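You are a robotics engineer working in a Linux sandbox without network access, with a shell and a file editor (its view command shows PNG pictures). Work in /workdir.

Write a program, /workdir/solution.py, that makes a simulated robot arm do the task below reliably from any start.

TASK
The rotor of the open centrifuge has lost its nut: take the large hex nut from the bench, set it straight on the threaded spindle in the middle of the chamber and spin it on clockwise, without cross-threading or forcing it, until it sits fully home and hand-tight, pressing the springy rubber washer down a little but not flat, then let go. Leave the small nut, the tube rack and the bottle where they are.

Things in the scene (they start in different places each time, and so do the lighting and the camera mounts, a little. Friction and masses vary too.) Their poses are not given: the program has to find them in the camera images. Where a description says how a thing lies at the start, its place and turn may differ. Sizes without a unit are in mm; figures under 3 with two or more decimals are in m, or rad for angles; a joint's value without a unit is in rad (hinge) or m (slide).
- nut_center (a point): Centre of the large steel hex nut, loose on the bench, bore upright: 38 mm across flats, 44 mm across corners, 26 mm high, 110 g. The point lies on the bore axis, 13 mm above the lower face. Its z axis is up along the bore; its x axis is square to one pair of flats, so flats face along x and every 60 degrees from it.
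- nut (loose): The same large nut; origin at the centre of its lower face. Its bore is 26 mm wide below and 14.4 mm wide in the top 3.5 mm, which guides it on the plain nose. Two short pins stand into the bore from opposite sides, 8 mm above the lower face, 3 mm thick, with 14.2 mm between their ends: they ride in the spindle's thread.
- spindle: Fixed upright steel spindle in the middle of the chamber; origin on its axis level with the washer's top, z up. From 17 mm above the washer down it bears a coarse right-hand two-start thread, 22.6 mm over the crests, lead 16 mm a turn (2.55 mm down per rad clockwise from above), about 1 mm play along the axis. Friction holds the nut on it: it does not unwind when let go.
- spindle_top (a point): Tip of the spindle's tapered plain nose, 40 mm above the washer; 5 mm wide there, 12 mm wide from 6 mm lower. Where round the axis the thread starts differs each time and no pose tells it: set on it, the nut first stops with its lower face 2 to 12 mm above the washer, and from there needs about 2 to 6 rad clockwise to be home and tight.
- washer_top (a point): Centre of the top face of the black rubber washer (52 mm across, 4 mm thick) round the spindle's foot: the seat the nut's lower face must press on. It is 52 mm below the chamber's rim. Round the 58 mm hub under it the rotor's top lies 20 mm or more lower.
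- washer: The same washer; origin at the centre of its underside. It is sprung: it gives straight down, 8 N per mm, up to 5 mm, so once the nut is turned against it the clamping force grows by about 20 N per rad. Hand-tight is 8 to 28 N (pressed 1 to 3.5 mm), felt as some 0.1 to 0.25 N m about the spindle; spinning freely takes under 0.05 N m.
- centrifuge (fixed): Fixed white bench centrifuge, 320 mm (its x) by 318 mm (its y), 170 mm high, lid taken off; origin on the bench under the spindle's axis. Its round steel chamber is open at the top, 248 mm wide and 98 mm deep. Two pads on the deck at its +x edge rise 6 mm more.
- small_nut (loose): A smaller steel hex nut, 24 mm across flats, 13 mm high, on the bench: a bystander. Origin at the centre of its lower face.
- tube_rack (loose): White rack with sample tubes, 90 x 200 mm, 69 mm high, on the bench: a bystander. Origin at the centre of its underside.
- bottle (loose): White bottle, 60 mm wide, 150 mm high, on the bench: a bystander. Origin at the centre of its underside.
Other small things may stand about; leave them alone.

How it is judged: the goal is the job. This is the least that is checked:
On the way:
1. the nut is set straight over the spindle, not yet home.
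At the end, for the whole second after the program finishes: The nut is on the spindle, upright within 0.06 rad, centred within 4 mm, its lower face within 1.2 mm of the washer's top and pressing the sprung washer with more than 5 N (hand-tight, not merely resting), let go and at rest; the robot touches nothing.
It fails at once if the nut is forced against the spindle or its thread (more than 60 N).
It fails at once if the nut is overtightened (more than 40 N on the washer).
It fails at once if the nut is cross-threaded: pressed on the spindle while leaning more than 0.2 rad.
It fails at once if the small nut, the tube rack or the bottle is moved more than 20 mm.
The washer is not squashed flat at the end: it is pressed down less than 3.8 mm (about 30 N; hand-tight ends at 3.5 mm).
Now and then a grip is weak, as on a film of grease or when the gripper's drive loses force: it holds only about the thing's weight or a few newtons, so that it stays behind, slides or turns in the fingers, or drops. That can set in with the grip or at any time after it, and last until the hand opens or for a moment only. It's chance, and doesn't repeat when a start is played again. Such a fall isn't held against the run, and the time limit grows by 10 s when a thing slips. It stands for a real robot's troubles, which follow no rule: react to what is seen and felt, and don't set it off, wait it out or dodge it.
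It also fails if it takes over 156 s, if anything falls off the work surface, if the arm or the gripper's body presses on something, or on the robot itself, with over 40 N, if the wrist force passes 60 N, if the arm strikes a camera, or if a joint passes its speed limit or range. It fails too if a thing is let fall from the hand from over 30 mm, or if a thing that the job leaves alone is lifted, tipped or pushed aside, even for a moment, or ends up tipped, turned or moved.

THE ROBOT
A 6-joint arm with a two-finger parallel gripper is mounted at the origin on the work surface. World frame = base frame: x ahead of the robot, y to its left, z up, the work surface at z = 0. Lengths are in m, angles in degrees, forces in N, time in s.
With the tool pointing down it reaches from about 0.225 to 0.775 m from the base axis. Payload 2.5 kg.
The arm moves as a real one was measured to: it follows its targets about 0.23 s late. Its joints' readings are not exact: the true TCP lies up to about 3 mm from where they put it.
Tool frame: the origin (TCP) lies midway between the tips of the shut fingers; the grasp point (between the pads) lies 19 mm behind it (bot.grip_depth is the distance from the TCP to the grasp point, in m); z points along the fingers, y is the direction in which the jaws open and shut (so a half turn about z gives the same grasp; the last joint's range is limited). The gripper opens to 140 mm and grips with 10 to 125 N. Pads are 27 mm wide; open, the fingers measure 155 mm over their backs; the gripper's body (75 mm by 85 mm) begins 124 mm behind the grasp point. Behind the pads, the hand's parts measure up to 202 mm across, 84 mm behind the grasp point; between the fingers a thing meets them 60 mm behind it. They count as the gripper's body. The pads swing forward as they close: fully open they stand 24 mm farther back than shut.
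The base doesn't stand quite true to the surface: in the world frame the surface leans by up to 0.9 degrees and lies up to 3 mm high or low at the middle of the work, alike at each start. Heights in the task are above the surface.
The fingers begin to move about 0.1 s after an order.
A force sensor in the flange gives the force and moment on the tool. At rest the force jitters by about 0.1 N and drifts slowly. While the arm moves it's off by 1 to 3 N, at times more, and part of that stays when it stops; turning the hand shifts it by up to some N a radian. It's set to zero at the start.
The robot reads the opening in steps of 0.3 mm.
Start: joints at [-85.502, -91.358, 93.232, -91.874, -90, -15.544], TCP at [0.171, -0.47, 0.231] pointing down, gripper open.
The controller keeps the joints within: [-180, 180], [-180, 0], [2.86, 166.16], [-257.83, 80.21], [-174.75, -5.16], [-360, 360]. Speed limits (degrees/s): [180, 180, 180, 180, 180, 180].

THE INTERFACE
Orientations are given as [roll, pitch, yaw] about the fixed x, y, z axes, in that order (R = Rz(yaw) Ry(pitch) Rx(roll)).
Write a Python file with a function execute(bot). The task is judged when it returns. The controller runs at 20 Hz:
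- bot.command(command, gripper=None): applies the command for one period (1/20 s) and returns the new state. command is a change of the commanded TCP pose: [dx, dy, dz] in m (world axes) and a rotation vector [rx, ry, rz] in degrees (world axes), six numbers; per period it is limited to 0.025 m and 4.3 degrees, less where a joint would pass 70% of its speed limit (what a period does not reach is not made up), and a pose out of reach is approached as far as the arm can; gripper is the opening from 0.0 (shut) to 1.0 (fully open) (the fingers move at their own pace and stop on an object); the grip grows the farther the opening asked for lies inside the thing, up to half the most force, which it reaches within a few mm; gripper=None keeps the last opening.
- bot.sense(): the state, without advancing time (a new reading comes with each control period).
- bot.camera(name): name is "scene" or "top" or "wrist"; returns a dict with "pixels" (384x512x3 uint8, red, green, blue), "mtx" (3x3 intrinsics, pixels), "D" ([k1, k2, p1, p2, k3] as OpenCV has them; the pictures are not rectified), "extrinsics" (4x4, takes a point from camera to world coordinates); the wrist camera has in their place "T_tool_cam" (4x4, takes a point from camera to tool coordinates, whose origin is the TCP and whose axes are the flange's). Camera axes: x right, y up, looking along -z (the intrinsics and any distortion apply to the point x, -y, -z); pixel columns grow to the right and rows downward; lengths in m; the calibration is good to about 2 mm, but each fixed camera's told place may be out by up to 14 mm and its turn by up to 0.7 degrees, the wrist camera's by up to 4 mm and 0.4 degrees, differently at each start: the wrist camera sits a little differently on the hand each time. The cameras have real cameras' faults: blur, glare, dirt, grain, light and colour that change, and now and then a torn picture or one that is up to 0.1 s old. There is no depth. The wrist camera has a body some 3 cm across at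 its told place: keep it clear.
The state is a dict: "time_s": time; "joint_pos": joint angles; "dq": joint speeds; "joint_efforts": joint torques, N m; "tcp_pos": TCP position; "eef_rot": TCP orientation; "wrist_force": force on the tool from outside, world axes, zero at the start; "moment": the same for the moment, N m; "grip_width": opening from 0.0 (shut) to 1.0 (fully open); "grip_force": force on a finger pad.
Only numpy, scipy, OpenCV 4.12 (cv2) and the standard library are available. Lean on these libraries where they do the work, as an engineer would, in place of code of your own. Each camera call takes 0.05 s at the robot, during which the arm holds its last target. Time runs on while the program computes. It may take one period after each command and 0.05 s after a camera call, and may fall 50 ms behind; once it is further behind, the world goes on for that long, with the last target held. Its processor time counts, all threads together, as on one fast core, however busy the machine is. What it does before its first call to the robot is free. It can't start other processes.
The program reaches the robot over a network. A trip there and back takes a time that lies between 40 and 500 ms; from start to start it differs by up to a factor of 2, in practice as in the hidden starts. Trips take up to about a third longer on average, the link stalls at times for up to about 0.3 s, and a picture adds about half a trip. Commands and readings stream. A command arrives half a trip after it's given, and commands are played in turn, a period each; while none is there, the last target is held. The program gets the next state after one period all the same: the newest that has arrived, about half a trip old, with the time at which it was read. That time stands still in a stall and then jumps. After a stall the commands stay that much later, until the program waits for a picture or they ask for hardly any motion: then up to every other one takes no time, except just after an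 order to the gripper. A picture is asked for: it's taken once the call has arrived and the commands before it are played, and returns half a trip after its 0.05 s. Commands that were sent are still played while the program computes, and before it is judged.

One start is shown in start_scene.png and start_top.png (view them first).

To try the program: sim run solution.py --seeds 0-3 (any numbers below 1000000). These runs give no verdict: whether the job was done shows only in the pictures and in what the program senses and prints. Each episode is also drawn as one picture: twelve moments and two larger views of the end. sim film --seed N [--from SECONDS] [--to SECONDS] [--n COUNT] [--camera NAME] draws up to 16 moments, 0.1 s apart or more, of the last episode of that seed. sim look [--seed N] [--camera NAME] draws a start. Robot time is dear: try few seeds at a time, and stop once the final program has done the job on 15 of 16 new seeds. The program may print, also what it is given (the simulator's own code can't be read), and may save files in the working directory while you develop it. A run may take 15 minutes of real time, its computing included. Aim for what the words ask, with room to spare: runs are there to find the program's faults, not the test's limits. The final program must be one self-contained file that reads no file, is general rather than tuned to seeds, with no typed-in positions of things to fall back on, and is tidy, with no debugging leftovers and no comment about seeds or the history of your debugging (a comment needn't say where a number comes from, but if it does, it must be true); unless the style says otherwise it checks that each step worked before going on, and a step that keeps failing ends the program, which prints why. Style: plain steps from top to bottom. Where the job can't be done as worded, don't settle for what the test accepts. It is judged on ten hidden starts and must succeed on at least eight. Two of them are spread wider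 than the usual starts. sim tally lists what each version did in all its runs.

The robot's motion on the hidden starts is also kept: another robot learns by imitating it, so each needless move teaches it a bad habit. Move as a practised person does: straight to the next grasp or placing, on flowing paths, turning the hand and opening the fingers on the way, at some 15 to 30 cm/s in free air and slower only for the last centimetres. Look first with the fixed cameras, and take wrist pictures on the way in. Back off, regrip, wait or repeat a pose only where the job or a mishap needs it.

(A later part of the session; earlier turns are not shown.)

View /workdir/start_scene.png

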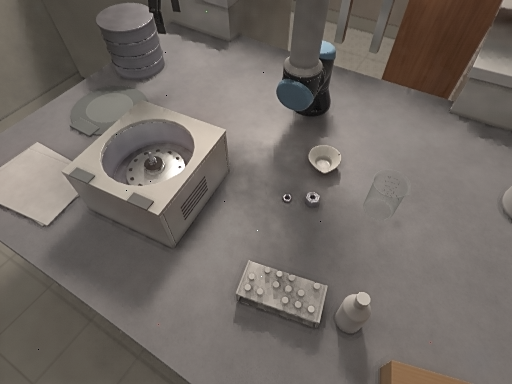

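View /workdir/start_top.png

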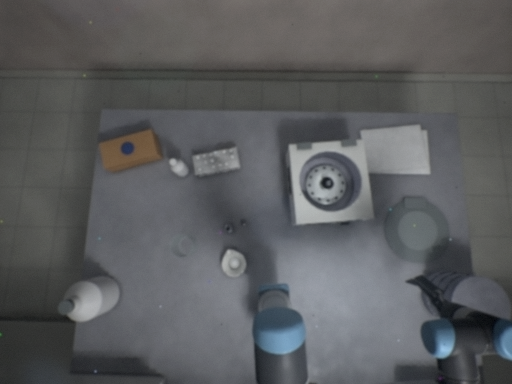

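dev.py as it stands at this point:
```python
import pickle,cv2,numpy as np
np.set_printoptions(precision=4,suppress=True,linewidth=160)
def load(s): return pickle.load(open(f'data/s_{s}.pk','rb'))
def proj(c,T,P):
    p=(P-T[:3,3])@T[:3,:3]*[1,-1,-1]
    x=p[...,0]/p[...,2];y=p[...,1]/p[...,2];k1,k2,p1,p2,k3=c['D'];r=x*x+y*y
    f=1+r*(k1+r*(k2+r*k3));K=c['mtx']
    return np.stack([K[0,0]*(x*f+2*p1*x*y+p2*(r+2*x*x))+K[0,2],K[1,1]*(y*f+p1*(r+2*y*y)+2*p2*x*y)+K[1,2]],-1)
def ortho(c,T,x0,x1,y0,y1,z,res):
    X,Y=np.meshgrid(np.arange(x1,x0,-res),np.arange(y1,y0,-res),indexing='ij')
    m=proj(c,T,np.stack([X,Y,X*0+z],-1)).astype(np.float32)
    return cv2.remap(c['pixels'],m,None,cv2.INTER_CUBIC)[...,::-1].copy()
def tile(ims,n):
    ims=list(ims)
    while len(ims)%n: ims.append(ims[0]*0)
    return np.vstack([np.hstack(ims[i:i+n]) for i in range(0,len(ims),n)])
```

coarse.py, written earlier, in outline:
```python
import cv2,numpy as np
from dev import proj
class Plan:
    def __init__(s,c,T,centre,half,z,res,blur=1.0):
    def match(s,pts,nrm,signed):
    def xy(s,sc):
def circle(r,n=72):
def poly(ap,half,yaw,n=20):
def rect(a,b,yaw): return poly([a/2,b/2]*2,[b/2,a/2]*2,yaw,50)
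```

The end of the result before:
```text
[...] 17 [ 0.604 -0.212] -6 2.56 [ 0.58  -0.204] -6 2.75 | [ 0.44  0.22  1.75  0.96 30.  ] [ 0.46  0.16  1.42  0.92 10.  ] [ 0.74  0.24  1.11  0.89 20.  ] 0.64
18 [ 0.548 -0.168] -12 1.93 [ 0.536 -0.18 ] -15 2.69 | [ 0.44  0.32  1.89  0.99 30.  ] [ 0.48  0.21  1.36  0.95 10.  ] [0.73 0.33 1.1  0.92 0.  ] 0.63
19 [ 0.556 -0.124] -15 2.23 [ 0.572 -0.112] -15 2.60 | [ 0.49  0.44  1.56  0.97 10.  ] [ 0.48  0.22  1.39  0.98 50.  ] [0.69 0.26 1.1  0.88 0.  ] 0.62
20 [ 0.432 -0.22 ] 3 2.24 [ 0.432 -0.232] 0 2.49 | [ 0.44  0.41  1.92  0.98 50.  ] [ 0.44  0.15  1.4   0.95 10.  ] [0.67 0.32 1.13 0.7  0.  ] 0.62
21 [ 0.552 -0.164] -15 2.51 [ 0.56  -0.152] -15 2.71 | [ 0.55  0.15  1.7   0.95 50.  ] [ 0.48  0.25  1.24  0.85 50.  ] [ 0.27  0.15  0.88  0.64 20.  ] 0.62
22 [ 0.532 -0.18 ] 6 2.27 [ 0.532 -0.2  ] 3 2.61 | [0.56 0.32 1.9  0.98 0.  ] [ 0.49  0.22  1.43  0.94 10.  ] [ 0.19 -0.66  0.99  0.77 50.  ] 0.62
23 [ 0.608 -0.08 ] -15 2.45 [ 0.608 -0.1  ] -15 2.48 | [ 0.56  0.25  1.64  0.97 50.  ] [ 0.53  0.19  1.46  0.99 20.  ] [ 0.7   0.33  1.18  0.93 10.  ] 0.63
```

```bash
cd /workdir; mkdir -p d2; cat > probe1.py <<'E'
import pickle,numpy as np
from scipy.spatial.transform import Rotation as Rot
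def execute(bot):
    seed=int(open('seed.txt').read())
    (cs,ct),l=pickle.load(open('coarse.pk','rb'))[seed]
    log=[];pics=[]
    s=bot.sense(); cur=np.r_[s['tcp_pos'],s['eef_rot'][2]]
    def step(p,g=None):
        nonlocal cur
        d=p-cur; s=bot.command([*d[:3],0,0,d[3]],g); cur=p.copy(); log.append((p.copy(),s)); return s
    def move(p,T,g=None):
        a=cur.copy(); n=int(T*20)
        for k in range(1,n+1):
            u=k/n; step(a+(np.array(p)-a)*(10*u**3-15*u**4+6*u**5),g)
    def pic():
        for _ in range(8): step(cur)
        c=bot.camera('wrist'); pics.append((c,bot.sense(),len(log)))
    c=cs[0];n=l[0]
    move([*c,0.25,10],3,0.5); pic()
    move([*c,0.21,10],0.8,0.28); pic()
    if seed<2:
        move([*c,0.21,-340],9); pic(); move([*c,0.21,10],9); pic()
    move([*n[:2],0.21,10],2.5,0.5)
    move([*n[:2],0.10,10],1); pic()
    pickle.dump((log,pics),open(f'd2/p_{seed}.pk','wb'))
E
for s in 0 1 2 3 4 5; do echo $s > seed.txt; sim run probe1.py --seeds $s; done
python3 -c "
from dev import *
o=[]
for s in range(6):
    log,p=pickle.load(open(f'd2/p_{s}.pk','rb')); o+=[p[i][0]['pixels'][...,::-1] for i in (0,1,-1)]
cv2.imwrite('a.png',tile(o[:9],3));cv2.imwrite('b.png',tile(o[9:],3))
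"
```

View /workdir/a.png

View /workdir/b.png

```text
seed 0: ran (32.02 s)
  peaks (forces smoothed over 0.04 s; joint_speed as a share of its limit): {'wrist_N': 0.71, 'joint_speed': 0.4}
seed 0 drawn, picture: /workdir/pics/film_25_0.png
1 run
seed 1: ran (33.04 s)
  peaks (forces smoothed over 0.04 s; joint_speed as a share of its limit): {'wrist_N': 1.08, 'joint_speed': 0.4}
seed 1 drawn, picture: /workdir/pics/film_26_1.png
1 run
seed 2: ran (12.52 s)
  peaks (forces smoothed over 0.04 s; joint_speed as a share of its limit): {'wrist_N': 0.77, 'joint_speed': 0.32}
seed 2 drawn, picture: /workdir/pics/film_27_2.png
1 run
seed 3: ran (11.97 s)
  peaks (forces smoothed over 0.04 s; joint_speed as a share of its limit): {'wrist_N': 0.71, 'joint_speed': 0.23}
seed 3 drawn, picture: /workdir/pics/film_28_3.png
1 run
seed 4: ran (11.64 s)
  peaks (forces smoothed over 0.04 s; joint_speed as a share of its limit): {'wrist_N': 0.7, 'joint_speed': 0.23}
seed 4 drawn, picture: /workdir/pics/film_29_4.png
1 run
seed 5: ran (11.93 s)
  peaks (forces smoothed over 0.04 s; joint_speed as a share of its limit): {'wrist_N': 0.69, 'joint_speed': 0.21}
seed 5 drawn, picture: /workdir/pics/film_30_5.png
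1 run
```

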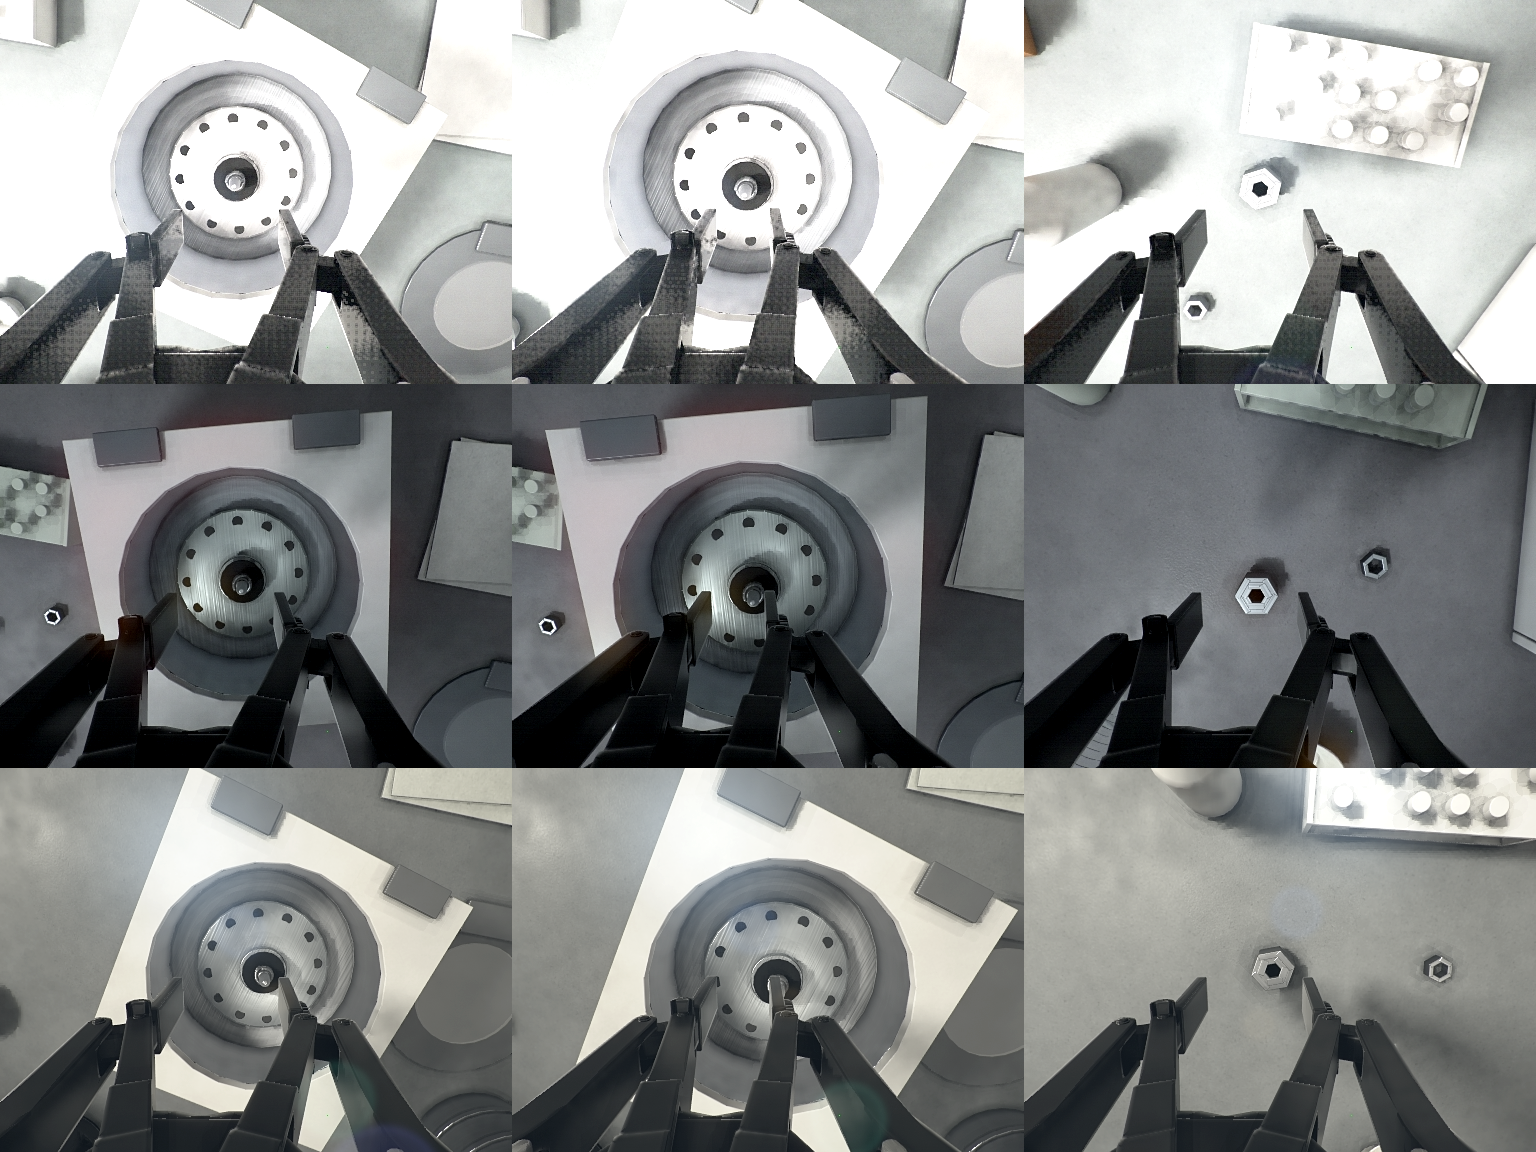

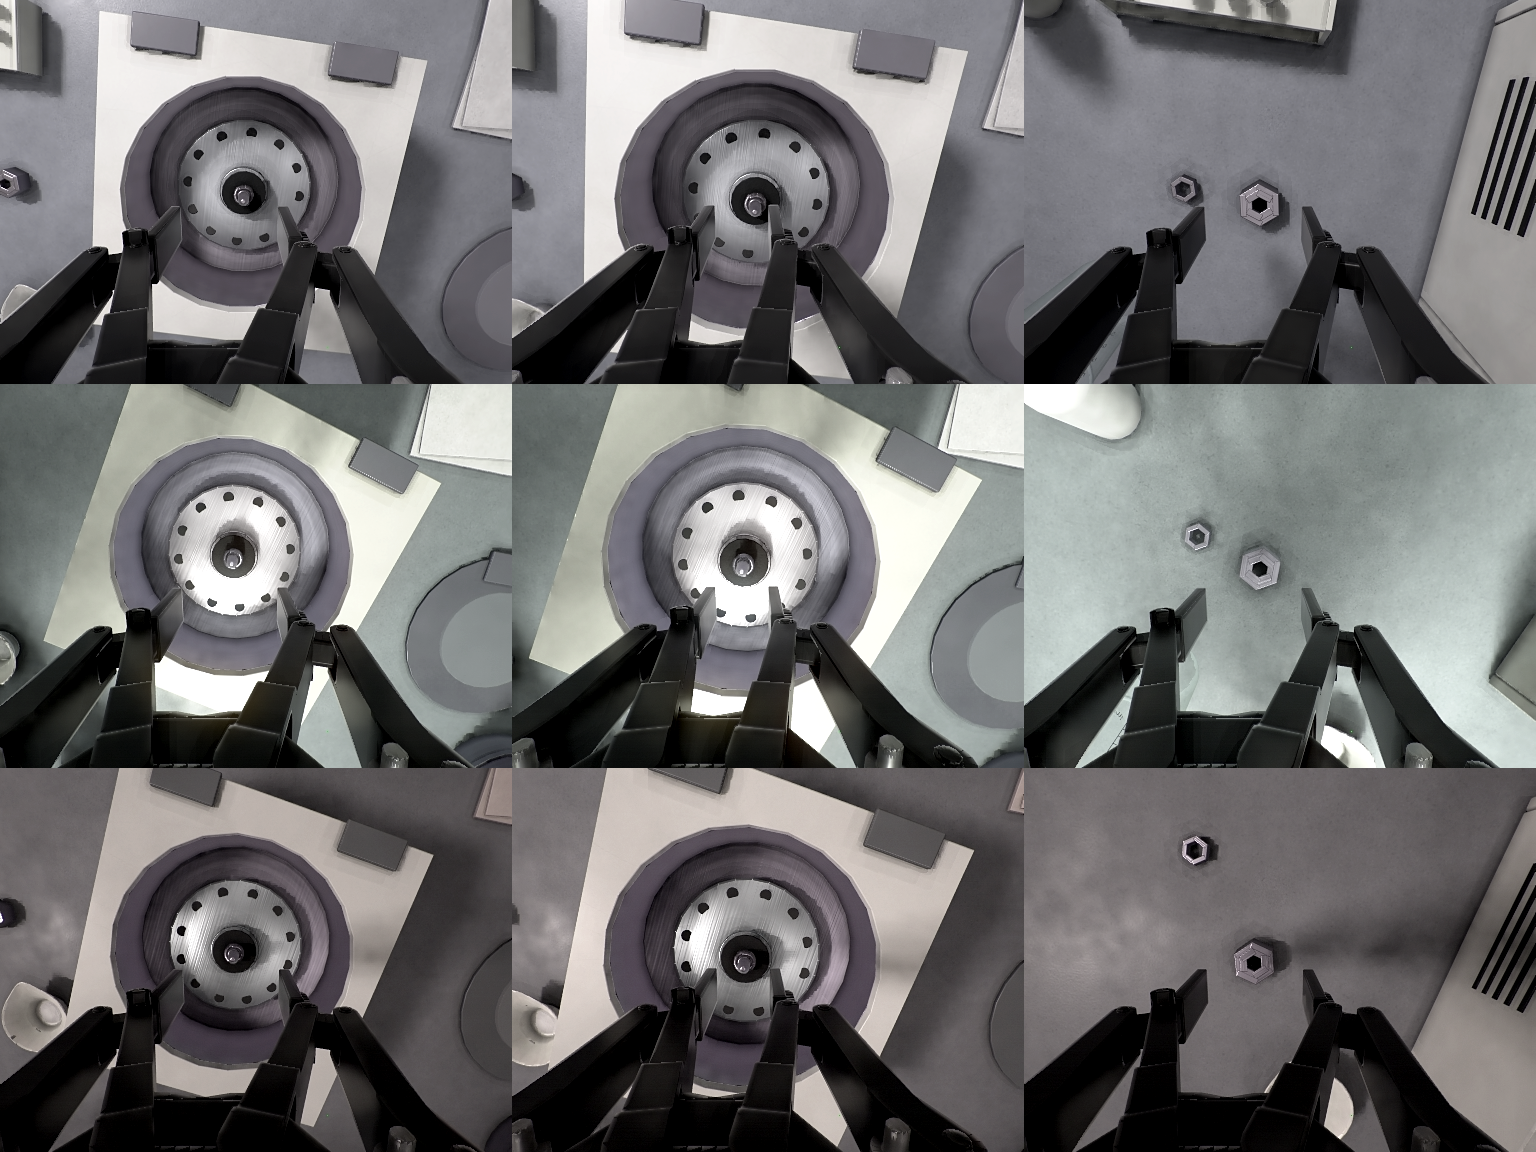

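```bash
cd /workdir; python3 -c "
from dev import *
o=[]
for s in (0,1,3,5):
    log,p=pickle.load(open(f'd2/p_{s}.pk','rb')); 
    o+=[cv2.resize(p[-1][0]['pixels'][150:280,120:320,::-1],None,fx=4,fy=4,interpolation=cv2.INTER_CUBIC)]
cv2.imwrite('a.png',tile(o,2))
from scipy.spatial.transform import Rotation as R
o=[]
for s in (0,1,3,5):
    log,p=pickle.load(open(f'd2/p_{s}.pk','rb')); c,st,_=p[1]
    T=np.eye(4);T[:3,:3]=R.from_euler('xyz',st['eef_rot'],degrees=True).as_matrix();T[:3,3]=st['tcp_pos'];T=T@c['T_tool_cam']
    x,y=st['tcp_pos'][:2];o.append(ortho(c,T,x-.16,x+.16,y-.16,y+.16,.17,.0005))
    print(c['T_tool_cam'][:3].ravel(),st['grip_width'])
cv2.imwrite('b.png',tile(o,2))
log,p=pickle.load(open(f'd2/p_1.pk','rb'))
for i in list(range(0,470,8)):
    c,s=log[i];print(i,round(s['time_s'],2),c,(s['tcp_pos']-c[:3])*1000,s['eef_rot'].round(2),s['wrist_force'].round(2),s['moment'].round(3))
for c,s,i in p: print(s['time_s'],log[i-1][1]['time_s'],(s['tcp_pos']-log[i-1][0][:3])*1000,s['dq'])
"
```

View /workdir/a.png

View /workdir/b.png

```text
[ 0.0013  0.9762  0.217   0.0722  1.     -0.001  -0.0014  0.0152 -0.0011  0.217  -0.9762 -0.2239] 0.28095714285714285
[ 0.0013  0.9762  0.217   0.0722  1.     -0.001  -0.0014  0.0152 -0.0011  0.217  -0.9762 -0.2239] 0.28095714285714285
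[ 0.0013  0.9762  0.217   0.0722  1.     -0.001  -0.0014  0.0152 -0.0011  0.217  -0.9762 -0.2239] 0.28095714285714285
[ 0.0013  0.9762  0.217   0.0722  1.     -0.001  -0.0014  0.0152 -0.0011  0.217  -0.9762 -0.2239] 0.28095714285714285
0 0.0 [  0.1714  -0.4697   0.2312 -69.9545] [-0.0219 -0.0158 -0.0008] [180.    -0.   -69.96] [0. 0. 0.] [0.01  0.007 0.004]
8 0.14 [  0.1843  -0.4604   0.2317 -67.8303] [-12.8971  -9.3069  -0.5003] [180.    -0.   -69.96] [ 0.04 -0.02 -0.02] [0.008 0.008 0.001]
16 0.59 [  0.2401  -0.4202   0.2339 -58.6248] [-68.1053 -49.1429  -2.6533] [180.     0.   -69.86] [-0.12 -0.16 -0.26] [-0.007 -0.    -0.   ]
24 0.98 [  0.3393  -0.3485   0.2377 -42.2431] [-151.8615 -109.7004   -5.9338] [180.     0.01 -67.31] [-0.06 -0.22  0.1 ] [-0.047  0.058  0.01 ]
32 1.4 [  0.4588  -0.2623   0.2424 -22.5328] [-218.2368 -158.4295   -8.5019] [180.     0.   -58.62] [ 0.89  0.64 -0.42] [-0.035  0.064  0.004]
40 1.73 [ 0.5659 -0.185   0.2465 -4.8576] [-263.2508 -191.3888  -10.2362] [180.     0.   -48.39] [ 0.39  1.65 -0.47] [-0.04   0.082  0.016]
48 2.19 [ 0.6337 -0.1361  0.2491  6.3285] [-203.3144 -149.7824   -7.5892] [180.    -0.01 -27.36] [ 3.24  4.84 -0.77] [0.034 0.001 0.071]
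56 2.43 [ 0.6554 -0.1204  0.25    9.9074] [-155.4003 -115.0889   -5.4924] [180.    -0.   -15.85] [ 1.51  3.22 -0.11] [ 0.038 -0.032  0.079]
64 2.99 [ 0.656 -0.12   0.25  10.   ] [-36.7427 -27.6046  -1.0972] [-180.      0.      3.88] [ 1.5   6.   -0.23] [ 0.07  -0.051  0.104]
72 4.29 [ 0.656  -0.12    0.2428 10.    ] [-0.0055 -0.0035  7.2006] [180.  -0.  10.] [ 1.35  6.85 -0.46] [0.026 0.014 0.118]
80 4.66 [ 0.656 -0.12   0.212 10.   ] [-0.0055 -0.0035 38.0496] [180.  -0.  10.] [ 1.36  6.71 -0.6 ] [0.044 0.006 0.109]
88 5.02 [ 0.656 -0.12   0.21  10.   ] [ 0.0903 -0.0421 34.7585] [179.99  -0.02  10.  ] [1.59 6.34 1.1 ] [0.039 0.    0.11 ]
96 6.39 [ 0.656  -0.12    0.21    9.9281] [-0.0045 -0.0039  0.0035] [180.  -0.  10.] [1.18 6.47 0.41] [0.025 0.009 0.11 ]
104 6.68 [ 0.656  -0.12    0.21    8.8202] [-0.0031  0.004  -0.0012] [180.  -0.  10.] [1.18 6.47 0.17] [ 0.023 -0.008  0.121]
112 7.03 [ 0.656  -0.12    0.21    5.3694] [-0.0026  0.0038 -0.009 ] [-180.      0.      9.97] [1.43 6.51 0.24] [ 0.036 -0.01   0.112]
120 7.6 [ 0.656  -0.12    0.21   -1.3275] [-0.0007 -0.0054  0.0047] [180.    -0.     8.49] [1.55 6.53 0.21] [ 0.04  -0.002  0.11 ]
128 7.99 [  0.656   -0.12     0.21   -11.7965] [-0.0002 -0.0056 -0.0031] [180.    -0.     4.97] [2.06 6.09 0.92] [ 0.028 -0.005  0.096]
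136 8.39 [  0.656   -0.12     0.21   -26.2305] [-0.004  -0.0041 -0.009 ] [180.     0.    -1.77] [1.88 5.52 0.35] [0.034 0.007 0.095]
144 8.78 [  0.656   -0.12     0.21   -44.5329] [-0.0007 -0.0054  0.0047] [180.    -0.   -11.83] [2.21 4.79 0.03] [0.018 0.006 0.091]
152 9.12 [  0.656   -0.12     0.21   -66.3613] [-0.004  -0.0041 -0.0043] [180.     0.   -23.48] [1.68 3.71 0.63] [-0.006 -0.006  0.061]
160 9.58 [  0.656  -0.12    0.21  -91.171] [-0.0026  0.0038 -0.0043] [180.    0.  -40.7] [1.37 2.88 0.8 ] [-0.001  0.004  0.051]
168 10.0 [   0.656    -0.12      0.21   -118.2593] [-0.0026  0.0038 -0.0043] [180.     0.   -61.41] [1.19 1.05 0.13] [0.012 0.009 0.017]
176 10.36 [   0.656    -0.12      0.21   -146.8083] [-0.0026  0.0038 -0.0043] [180.     0.   -82.89] [-0.26 -0.48  0.44] [-0.001  0.012 -0.014]
184 10.75 [   0.656    -0.12      0.21   -175.9294] [-0.0002 -0.0056  0.0016] [-180.     -0.   -108.69] [-3.14 -0.61 -0.26] [-0.009  0.025 -0.027]
192 11.16 [   0.656    -0.12      0.21   -204.7066] [-0.0078 -0.0025 -0.0055] [ 180.     -0.   -137.38] [-5.39 -0.24  0.01] [-0.007  0.06  -0.038]
200 11.6 [   0.656    -0.12      0.21   -232.2402] [ 0.0014 -0.0018  0.0016] [ 180.      0.   -169.39] [-8.27  2.07 -0.03] [ 0.005  0.06  -0.014]
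208 11.97 [   0.656    -0.12      0.21   -257.6907] [-0.0025 -0.0003 -0.0043] [180.    -0.   163.51] [-7.85  3.09  0.58] [0.028 0.058 0.014]
216 12.35 [   0.656    -0.12      0.21   -280.3224] [-0.0025 -0.0003 -0.0043] [180.    -0.   137.28] [-7.08  6.13 -0.22] [0.035 0.05  0.054]
224 12.77 [   0.656    -0.12      0.21   -299.5471] [ 0.0014 -0.0018 -0.0031] [180.    -0.   110.02] [-6.53  7.77  0.68] [0.043 0.035 0.096]
232 13.19 [   0.656    -0.12      0.21   -314.9676] [-0.0007 -0.0054  0.0047] [180.     0.    85.12] [-4.34  9.47  0.46] [0.045 0.032 0.13 ]
240 13.6 [   0.656    -0.12      0.21   -326.4218] [-0.0046 -0.0039 -0.0012] [180.     0.    64.66] [-2.21  8.86  0.16] [0.051 0.024 0.127]
248 13.95 [   0.656    -0.12      0.21   -334.0261] [-0.0046 -0.0039 -0.0012] [180.    0.   50.2] [-1.3   9.12  0.18] [0.041 0.014 0.126]
256 14.32 [   0.656    -0.12      0.21   -338.2193] [-0.0046 -0.0039 -0.0012] [180.     0.    38.28] [-0.3   8.44  0.17] [0.041 0.02  0.131]
264 14.77 [   0.656   -0.12     0.21  -339.806] [-0.0046 -0.0039 -0.0012] [180.     0.    28.14] [ 0.69  7.88 -0.04] [0.044 0.005 0.118]
272 15.15 [   0.656   -0.12     0.21  -340.   ] [-0.0031  0.004  -0.0012] [180.     0.    23.08] [0.74 6.95 0.21] [0.035 0.003 0.122]
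280 16.48 [   0.656    -0.12      0.21   -339.9994] [-0.0031  0.004  -0.0012] [180.  -0.  20.] [0.69 7.18 0.08] [0.052 0.009 0.118]
288 16.84 [   0.656    -0.12      0.21   -339.5947] [-0.0046 -0.0039 -0.0012] [180.  -0.  20.] [ 0.69  7.11 -0.01] [0.044 0.01  0.125]
296 17.21 [   0.656    -0.12      0.21   -337.4534] [-0.0046 -0.0039 -0.0012] [180.  -0.  20.] [0.58 7.33 0.14] [ 0.043 -0.005  0.132]
304 17.69 [   0.656    -0.12      0.21   -332.4679] [-0.0031  0.004  -0.0012] [180.   -0.   20.5] [ 0.98  7.59 -0.18] [0.04  0.017 0.127]
312 17.93 [   0.656    -0.12      0.21   -323.9289] [-0.0046 -0.0039 -0.0012] [180.    -0.    21.56] [0.95 7.92 0.28] [ 0.038 -0.009  0.122]
320 18.44 [   0.656    -0.12      0.21   -311.4824] [-0.0031  0.004  -0.0012] [180.     0.    26.95] [0.44 7.88 0.53] [0.032 0.011 0.132]
328 18.85 [   0.656    -0.12      0.21   -295.0857] [-0.0007 -0.0054  0.0047] [180.    -0.    33.77] [0.75 8.31 0.48] [0.033 0.003 0.117]
336 19.29 [   0.656    -0.12      0.21   -274.9639] [-0.0046 -0.0039 -0.0012] [180.     0.    45.36] [-0.03  8.83 -0.46] [ 0.01  -0.006  0.127]
344 19.68 [   0.656    -0.12      0.21   -251.5658] [-0.003  -0.     -0.0012] [180.    -0.    60.04] [-2.68  8.62  0.74] [0.048 0.026 0.139]
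352 20.05 [   0.656    -0.12      0.21   -225.5207] [-0.003  -0.     -0.0012] [180.    -0.    77.81] [-3.96  9.28 -0.04] [0.044 0.024 0.124]
360 20.48 [   0.656    -0.12      0.21   -197.5944] [ 0.0008 -0.0016  0.0047] [180.     0.   101.59] [-5.02  8.41 -0.2 ] [0.056 0.034 0.102]
368 20.88 [   0.656    -0.12      0.21   -168.6455] [-0.0025 -0.0003 -0.0043] [180.    -0.   126.91] [-7.78  6.14 -0.14] [0.034 0.044 0.063]
376 21.27 [   0.656    -0.12      0.21   -139.5819] [-0.0025 -0.0003 -0.0043] [180.    -0.   154.33] [-7.73  5.49 -0.23] [0.031 0.05  0.025]
384 21.62 [   0.656    -0.12      0.21   -111.3168] [-0.001   0.0076 -0.0043] [180.   -0.  179.4] [-8.25  2.09 -0.26] [0.012 0.052 0.   ]
392 22.1 [  0.656   -0.12     0.21   -84.7252] [-0.004  -0.0041 -0.0043] [ 180.     -0.   -146.09] [-6.06  0.84  0.44] [-0.002  0.048 -0.031]
400 22.49 [  0.656   -0.12     0.21   -60.6003] [0.0013 0.0022 0.0016] [-180.    -0.  -118.2] [-4.17 -1.26  1.18] [-0.006  0.039 -0.044]
408 22.89 [  0.656   -0.12     0.21   -39.6095] [0.0013 0.0022 0.0016] [-180.     -0.    -91.17] [-0.97 -0.25  0.1 ] [-0.004  0.032 -0.013]
416 23.24 [  0.656  -0.12    0.21  -22.251] [-0.0026  0.0038 -0.0043] [180.     0.   -69.36] [0.13 0.08 0.45] [-0.004 -0.002  0.012]
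424 23.7 [ 0.656  -0.12    0.21   -8.8098] [-0.0026  0.0038 -0.0043] [180.     0.   -44.22] [1.75 2.24 0.08] [-0.002  0.     0.049]
432 24.08 [ 0.656  -0.12    0.21    0.6858] [-0.004  -0.0041 -0.0043] [180.     0.   -26.72] [1.97 3.18 0.  ] [ 0.021 -0.     0.058]
440 24.34 [ 0.656  -0.12    0.21    6.5079] [ 0.0013  0.0022 -0.0031] [180.    -0.   -16.91] [2.49 3.31 0.38] [ 0.017 -0.008  0.069]
448 24.87 [ 0.656  -0.12    0.21    9.2726] [-0.0002 -0.0056 -0.0031] [180.    -0.    -2.05] [2.04 5.34 0.43] [ 0.025 -0.009  0.094]
456 25.3 [ 0.656  -0.12    0.21    9.9842] [-0.004  -0.0041 -0.009 ] [-180.     0.     5.3] [2.03 6.29 0.42] [0.024 0.003 0.108]
464 25.68 [ 0.656 -0.12   0.21  10.   ] [-0.0046 -0.0039 -0.0012] [180.    -0.     8.64] [1.98 6.44 0.16] [ 0.032 -0.009  0.109]
4.0583 3.1083 [-0.0211 -0.0141  0.0015] [-0.0182  0.037   0.0208 -0.0565  0.066  -0.0295]
6.1333 5.1667 [-0.0001 -0.0057  0.0157] [ 0.0209 -0.0054  0.0581  0.0135  0.0036  0.0227]
16.425 15.5333 [ 0.0008 -0.0016  0.0047] [-0.0108  0.024   0.0284 -0.0035 -0.0336 -0.0479]
26.7 25.8167 [-0.0007 -0.0054  0.0047] [-0.0279 -0.0321  0.0096 -0.0349  0.0008  0.0345]
31.475 30.6417 [-0.0021  0.0001  0.0616] [ 0.0136  0.0559  0.0982 -0.1201  0.0838  0.0003]
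```

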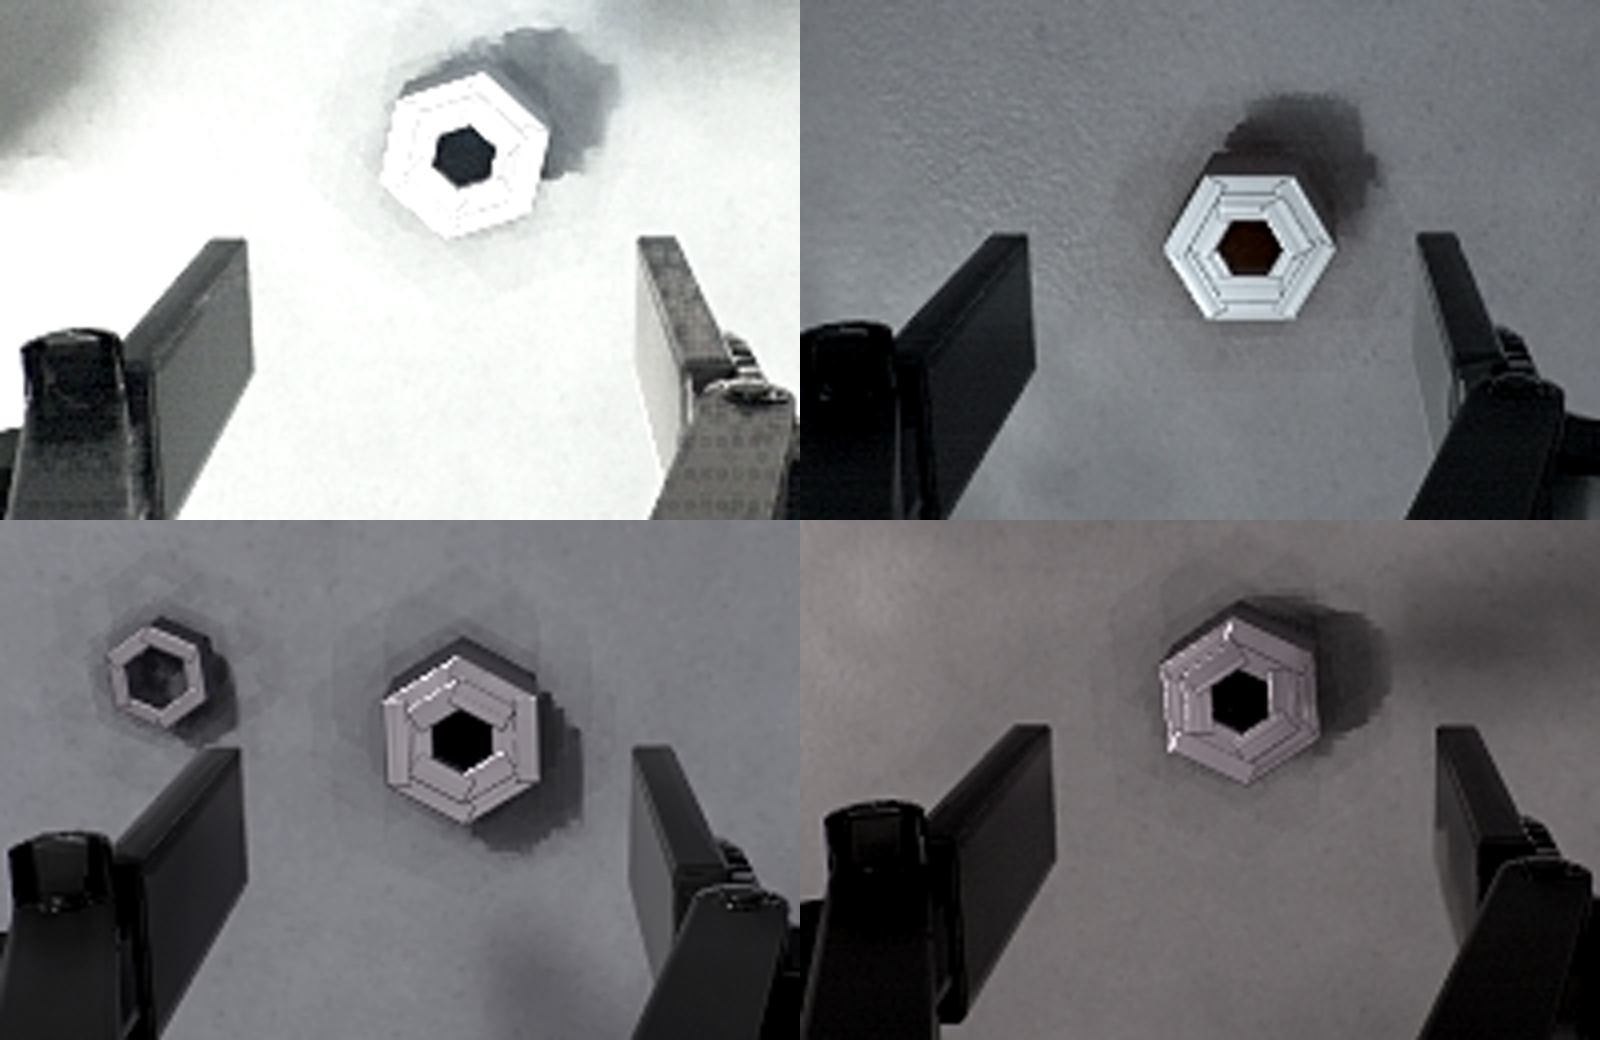

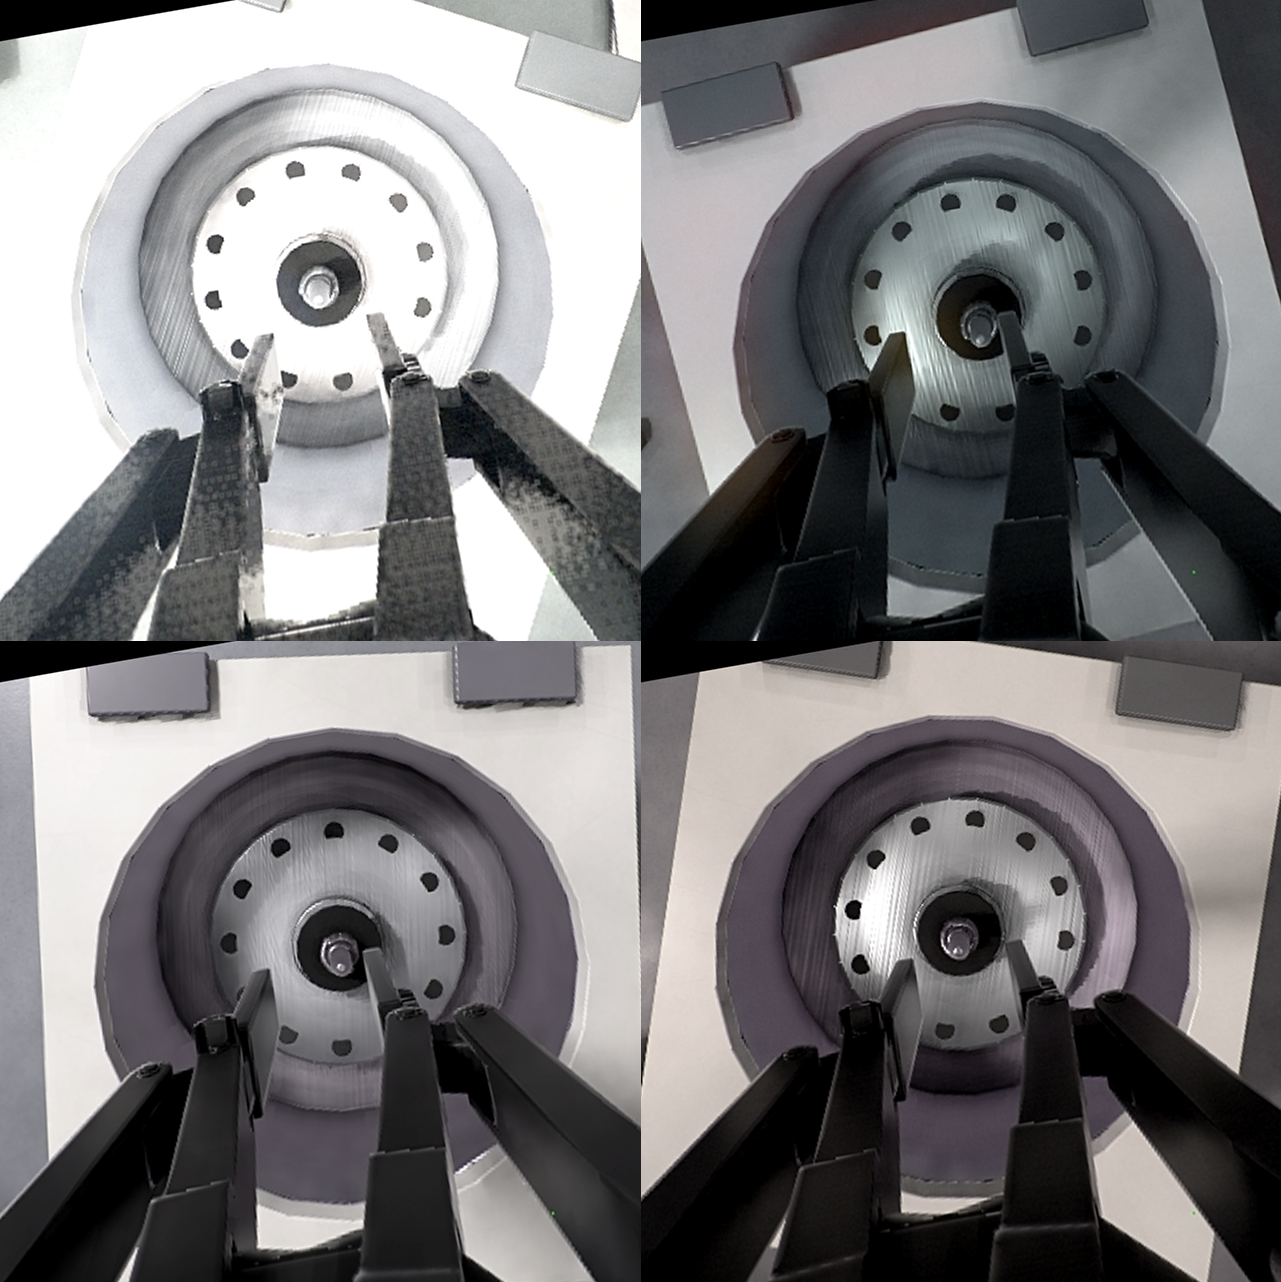

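```bash
cd /workdir; cat > fine.py <<'E'
import cv2,numpy as np
from scipy.optimize import least_squares
from scipy.ndimage import map_coordinates
from scipy.spatial.transform import Rotation as R
from dev import proj
from coarse import *
def toolT(st):
    T=np.eye(4);T[:3,:3]=R.from_euler('xyz',st['eef_rot'],degrees=True).as_matrix();T[:3,3]=st['tcp_pos'];return T
def fit(c,T,model,p0,sigma,reach=(3,2,1.5,1.5)):
    g=cv2.GaussianBlur(c['pixels'].astype(np.float32).mean(2),(0,0),0.6)
    p0=np.array(p0,float);p=p0.copy()
    for r in reach:
        P,Tn,pol=model(p)
        uv=proj(c,T,P); t=proj(c,T,P+1e-4*Tn)-uv; t/=np.linalg.norm(t,axis=1)[:,None]; n=np.c_[-t[:,1],t[:,0]]
        s=np.arange(-r,r+.01,.125)
        def samp(o):
            q=uv[:,None]+(s+o)[None,:,None]*n[:,None]; return map_coordinates(g,[q[...,1],q[...,0]],order=1,mode='nearest')
        d=samp(.5)-samp(-.5); d=np.where(pol[:,None]==0,abs(d),d*pol[:,None])
        k=d.argmax(1); st=d.max(1); ok=(k>0)&(k<len(s)-1)&(st>1.5)
        top=np.clip(d-.7*st[:,None],0,None)*(abs(s[None]-s[k][:,None])<1.01); off=(top*s).sum(1)/(top.sum(1)+1e-9)
        tgt=uv+off[:,None]*n; w=ok*st/(st+5)
        res=lambda q:np.r_[w*((proj(c,T,model(q)[0])-tgt)*n).sum(1)/.3,(q-p0)/sigma]
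        p=least_squares(res,p,loss='cauchy',x_scale=sigma,max_nfev=8).x
    e=((proj(c,T,model(p)[0])-tgt)*n).sum(1)
    return p,np.mean(ok&(abs(e)<.6)),(proj(c,T,model(p)[0]),tgt,ok&(abs(e)<.6))
def seg(a,b,n):
    a=np.array(a,float);b=np.array(b,float);return a+np.linspace(.12,.88,n)[:,None]*(b-a),np.tile((b-a)/np.linalg.norm(b-a),(n,1))
def back(w): 
    s=w/2/.1-.049; return .1*(.9988-np.sqrt(1-s*s))
def pads(w,hw=.0135,th=.0075):
    z=-back(w);L=[]
    for s in (1,-1):
        i=s*w/2;o=s*(w/2+th)
        L+=[seg((hw,i,z),(hw,o,z),10),seg((hw,i,z),(-hw,i,z),20),seg((hw,o,z),(hw,o,z-.04),15),seg((-hw,i,z),(-hw,i,z-.04),15)]
    return np.vstack([l[0] for l in L]),np.vstack([l[1] for l in L])
def calib(c,w,**k):
    P,Tn=pads(w,**k);T=c['T_tool_cam']
    g=cv2.GaussianBlur(np.log(c['pixels'].astype(np.float32).mean(2)+12),(0,0),.8);gx=cv2.Sobel(g,-1,1,0);gy=cv2.Sobel(g,-1,0,1);m=np.hypot(np.hypot(gx,gy),.3)
    uv=proj(c,T,P); t=proj(c,T,P+1e-4*Tn)-uv; t/=np.linalg.norm(t,axis=1)[:,None]
    a=np.arange(-.007,.0071,.0005);G=np.stack(np.meshgrid(a,a,[-.003,0,.003]),-1).reshape(-1,3)
    q=proj(c,T,P[None]+G[:,None]).astype(np.float32)
    sc=((cv2.remap(gx/m,q,None,1)*t[:,1]-cv2.remap(gy/m,q,None,1)*t[:,0])**2).mean(1)
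    return fit(c,T,lambda p:(P+p,Tn,np.zeros(len(P))),G[sc.argmax()],np.ones(3)*.003,(2,1.5,1.5))
def flat(shape,z=0,pol=0):
    P,N=shape; return np.c_[P,np.full(len(P),z)],np.c_[-N[:,1],N[:,0],0*N[:,0]],np.full(len(P),pol)
def join(*L): return [np.concatenate(x) for x in zip(*L)]
def placed(m):
    def f(p):
        Rz=R.from_rotvec([0,0,p[3]]).as_matrix(); return m[0]@Rz.T+p[:3],m[1]@Rz.T,m[2]
    return f
NUT=join(flat(hexa(.038,0)),flat(hexa(.0144,0),0,1))
def holes(r,ph=0,rh=.0058):
    c=circle(r,12)[0]@np.array([[np.cos(ph),np.sin(ph)],[-np.sin(ph),np.cos(ph)]]);P,N=circle(rh,12)
    return (c[:,None]+P).reshape(-1,2),np.tile(N,(12,1))
def draw(c,dbg,box=None,f=4):
    im=cv2.resize(c['pixels'][...,::-1],None,fx=f,fy=f,interpolation=cv2.INTER_CUBIC)
    for d in dbg:
      for u,t,o in zip(*d): cv2.circle(im,tuple(((u+.5)*f-.5).round().astype(int)),1,(0,255,0) if o else (0,0,255),-1)
    return im[box[0]*f:box[1]*f,box[2]*f:box[3]*f] if box else im
E
cat > t2.py <<'E'
from fine import *; from dev import *
A=[]
for s in range(24):
    d=load(s);p,q,dbg=calib(d['wrist'][0],.14); A.append(p);print(s,p*1000,round(q,2))
print(np.mean(A,0)*1000,np.std(A,0)*1000)
o=[]
for s in range(6):
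    log,pics=pickle.load(open(f'd2/p_{s}.pk','rb'))
    for c,st,_ in pics:
        p,q,dbg=calib(c,st['grip_width']*.14); print(s,round(st['grip_width'],4),p*1000,round(q,2))
    Tc=c['T_tool_cam'].copy();Tc[:3,3]-=p;T=toolT(st)@Tc
    pl=Plan(c,T,st['tcp_pos'],np.array([.06,.06]),.026,.0007)
    yaws=np.radians(np.arange(0,60,5))
    xy,i,v=pl.xy(np.array([pl.match(*hexa(.038,y),False)+pl.match(*hexa(.0144,y),True) for y in yaws]))
    n,q,dbg2=fit(c,T,placed(NUT),[*xy,.026,yaws[i]],np.array([.01,.01,.01,.3]))
    print('   nut',xy,v,n,q)
    o.append(draw(c,[dbg,dbg2],(150,280,130,320)))
cv2.imwrite('a.png',tile(o,2))
E
python3 t2.py
```

View /workdir/a.png

```text
0 [-2.7517  1.8202 -2.5666] 0.53
1 [-2.3456 -1.8118 -1.6151] 0.54
2 [-3.6047  1.4006  0.5544] 0.55
3 [-0.7527  0.9636 -3.6483] 0.6
4 [0.2317 0.9128 1.6084] 0.54
5 [ 2.7929  1.8091 -0.3215] 0.5
6 [-0.8929  1.9803 -4.1086] 0.54
7 [-0.0791  0.0075 -2.9335] 0.54
8 [-0.9888 -0.174  -2.3152] 0.62
9 [-0.5755  2.6995 -1.9389] 0.54
10 [-2.8664 -1.79    0.7071] 0.54
11 [-3.2704  2.5077  0.1098] 0.52
12 [ 0.5797  0.3369 -3.5071] 0.62
13 [-0.0985  3.4642 -3.5175] 0.49
14 [-2.6406  1.9395 -2.2081] 0.6
15 [-0.9706 -2.6407 -4.1345] 0.59
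16 [-2.6136  0.5642 -2.9617] 0.53
17 [ 1.8473  0.5467 -3.5827] 0.62
18 [-2.5836  1.4608 -3.6579] 0.53
19 [-1.1972 -1.0927 -1.003 ] 0.51
20 [-0.9006  0.9986 -2.8743] 0.59
21 [ 0.2288  1.5464 -2.7525] 0.58
22 [-2.0458  1.7812 -0.2959] 0.54
23 [-1.7163  1.8312 -4.7407] 0.56
[-1.1339  0.8776 -2.1543] [1.5714 1.4797 1.7111]
0 0.5006 [-3.1399  1.787  -0.5293] 0.66
0 0.281 [-3.2645  1.6817 -2.4929] 0.68
0 0.281 [-3.612   1.6842 -1.2704] 0.64
0 0.281 [-3.2348  1.6809 -2.605 ] 0.65
0 0.5006 [-2.8515  1.8206 -2.9296] 0.52
   nut [0.6411 0.2899] 1.7837621 [0.6391 0.2903 0.0183 0.4807] 1.0
1 0.5006 [-2.202  -1.936  -2.9515] 0.59
1 0.281 [-2.7106 -2.2063  0.6853] 0.5
1 0.281 [-2.7163 -2.1238  0.6173] 0.53
1 0.281 [-0.6678 -0.9963 -6.7376] 0.5
1 0.5006 [-2.1771 -2.0861 -0.9088] 0.65
   nut [0.4606 0.2639] 1.9338262 [0.4589 0.2636 0.0193 0.1711] 1.0
2 0.5006 [-4.9562  2.1415  3.9602] 0.55
2 0.281 [-1.0659  2.7537 -5.13  ] 0.5
2 0.5006 [-3.5144  1.5994  0.4642] 0.75
   nut [0.4889 0.3532] 1.8751566 [0.4873 0.3532 0.0212 0.3576] 1.0
3 0.5006 [-0.8153  0.8156 -1.2514] 0.82
3 0.281 [-0.9528  0.7189 -2.024 ] 0.65
3 0.5006 [-0.6306  0.8127 -2.9325] 0.66
   nut [0.4714 0.2339] 1.8976078 [0.4695 0.2344 0.0186 0.7375] 0.9930555555555556
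4 0.5006 [-0.0766  1.0362  3.5726] 0.65
4 0.281 [-0.6556  0.8877  4.9127] 0.59
4 0.5006 [0.1694 0.7919 1.6998] 0.59
   nut [0.4731 0.2944] 1.835901 [0.4712 0.2942 0.018  0.5222] 0.9791666666666666
5 0.5006 [2.2365 2.012  1.5028] 0.54
5 0.281 [2.0979 1.9346 1.2569] 0.89
5 0.5006 [2.6164 1.9839 0.2778] 0.6
   nut [0.4088 0.2596] 1.8190994 [0.4064 0.26   0.0172 0.7645] 0.9722222222222222
```

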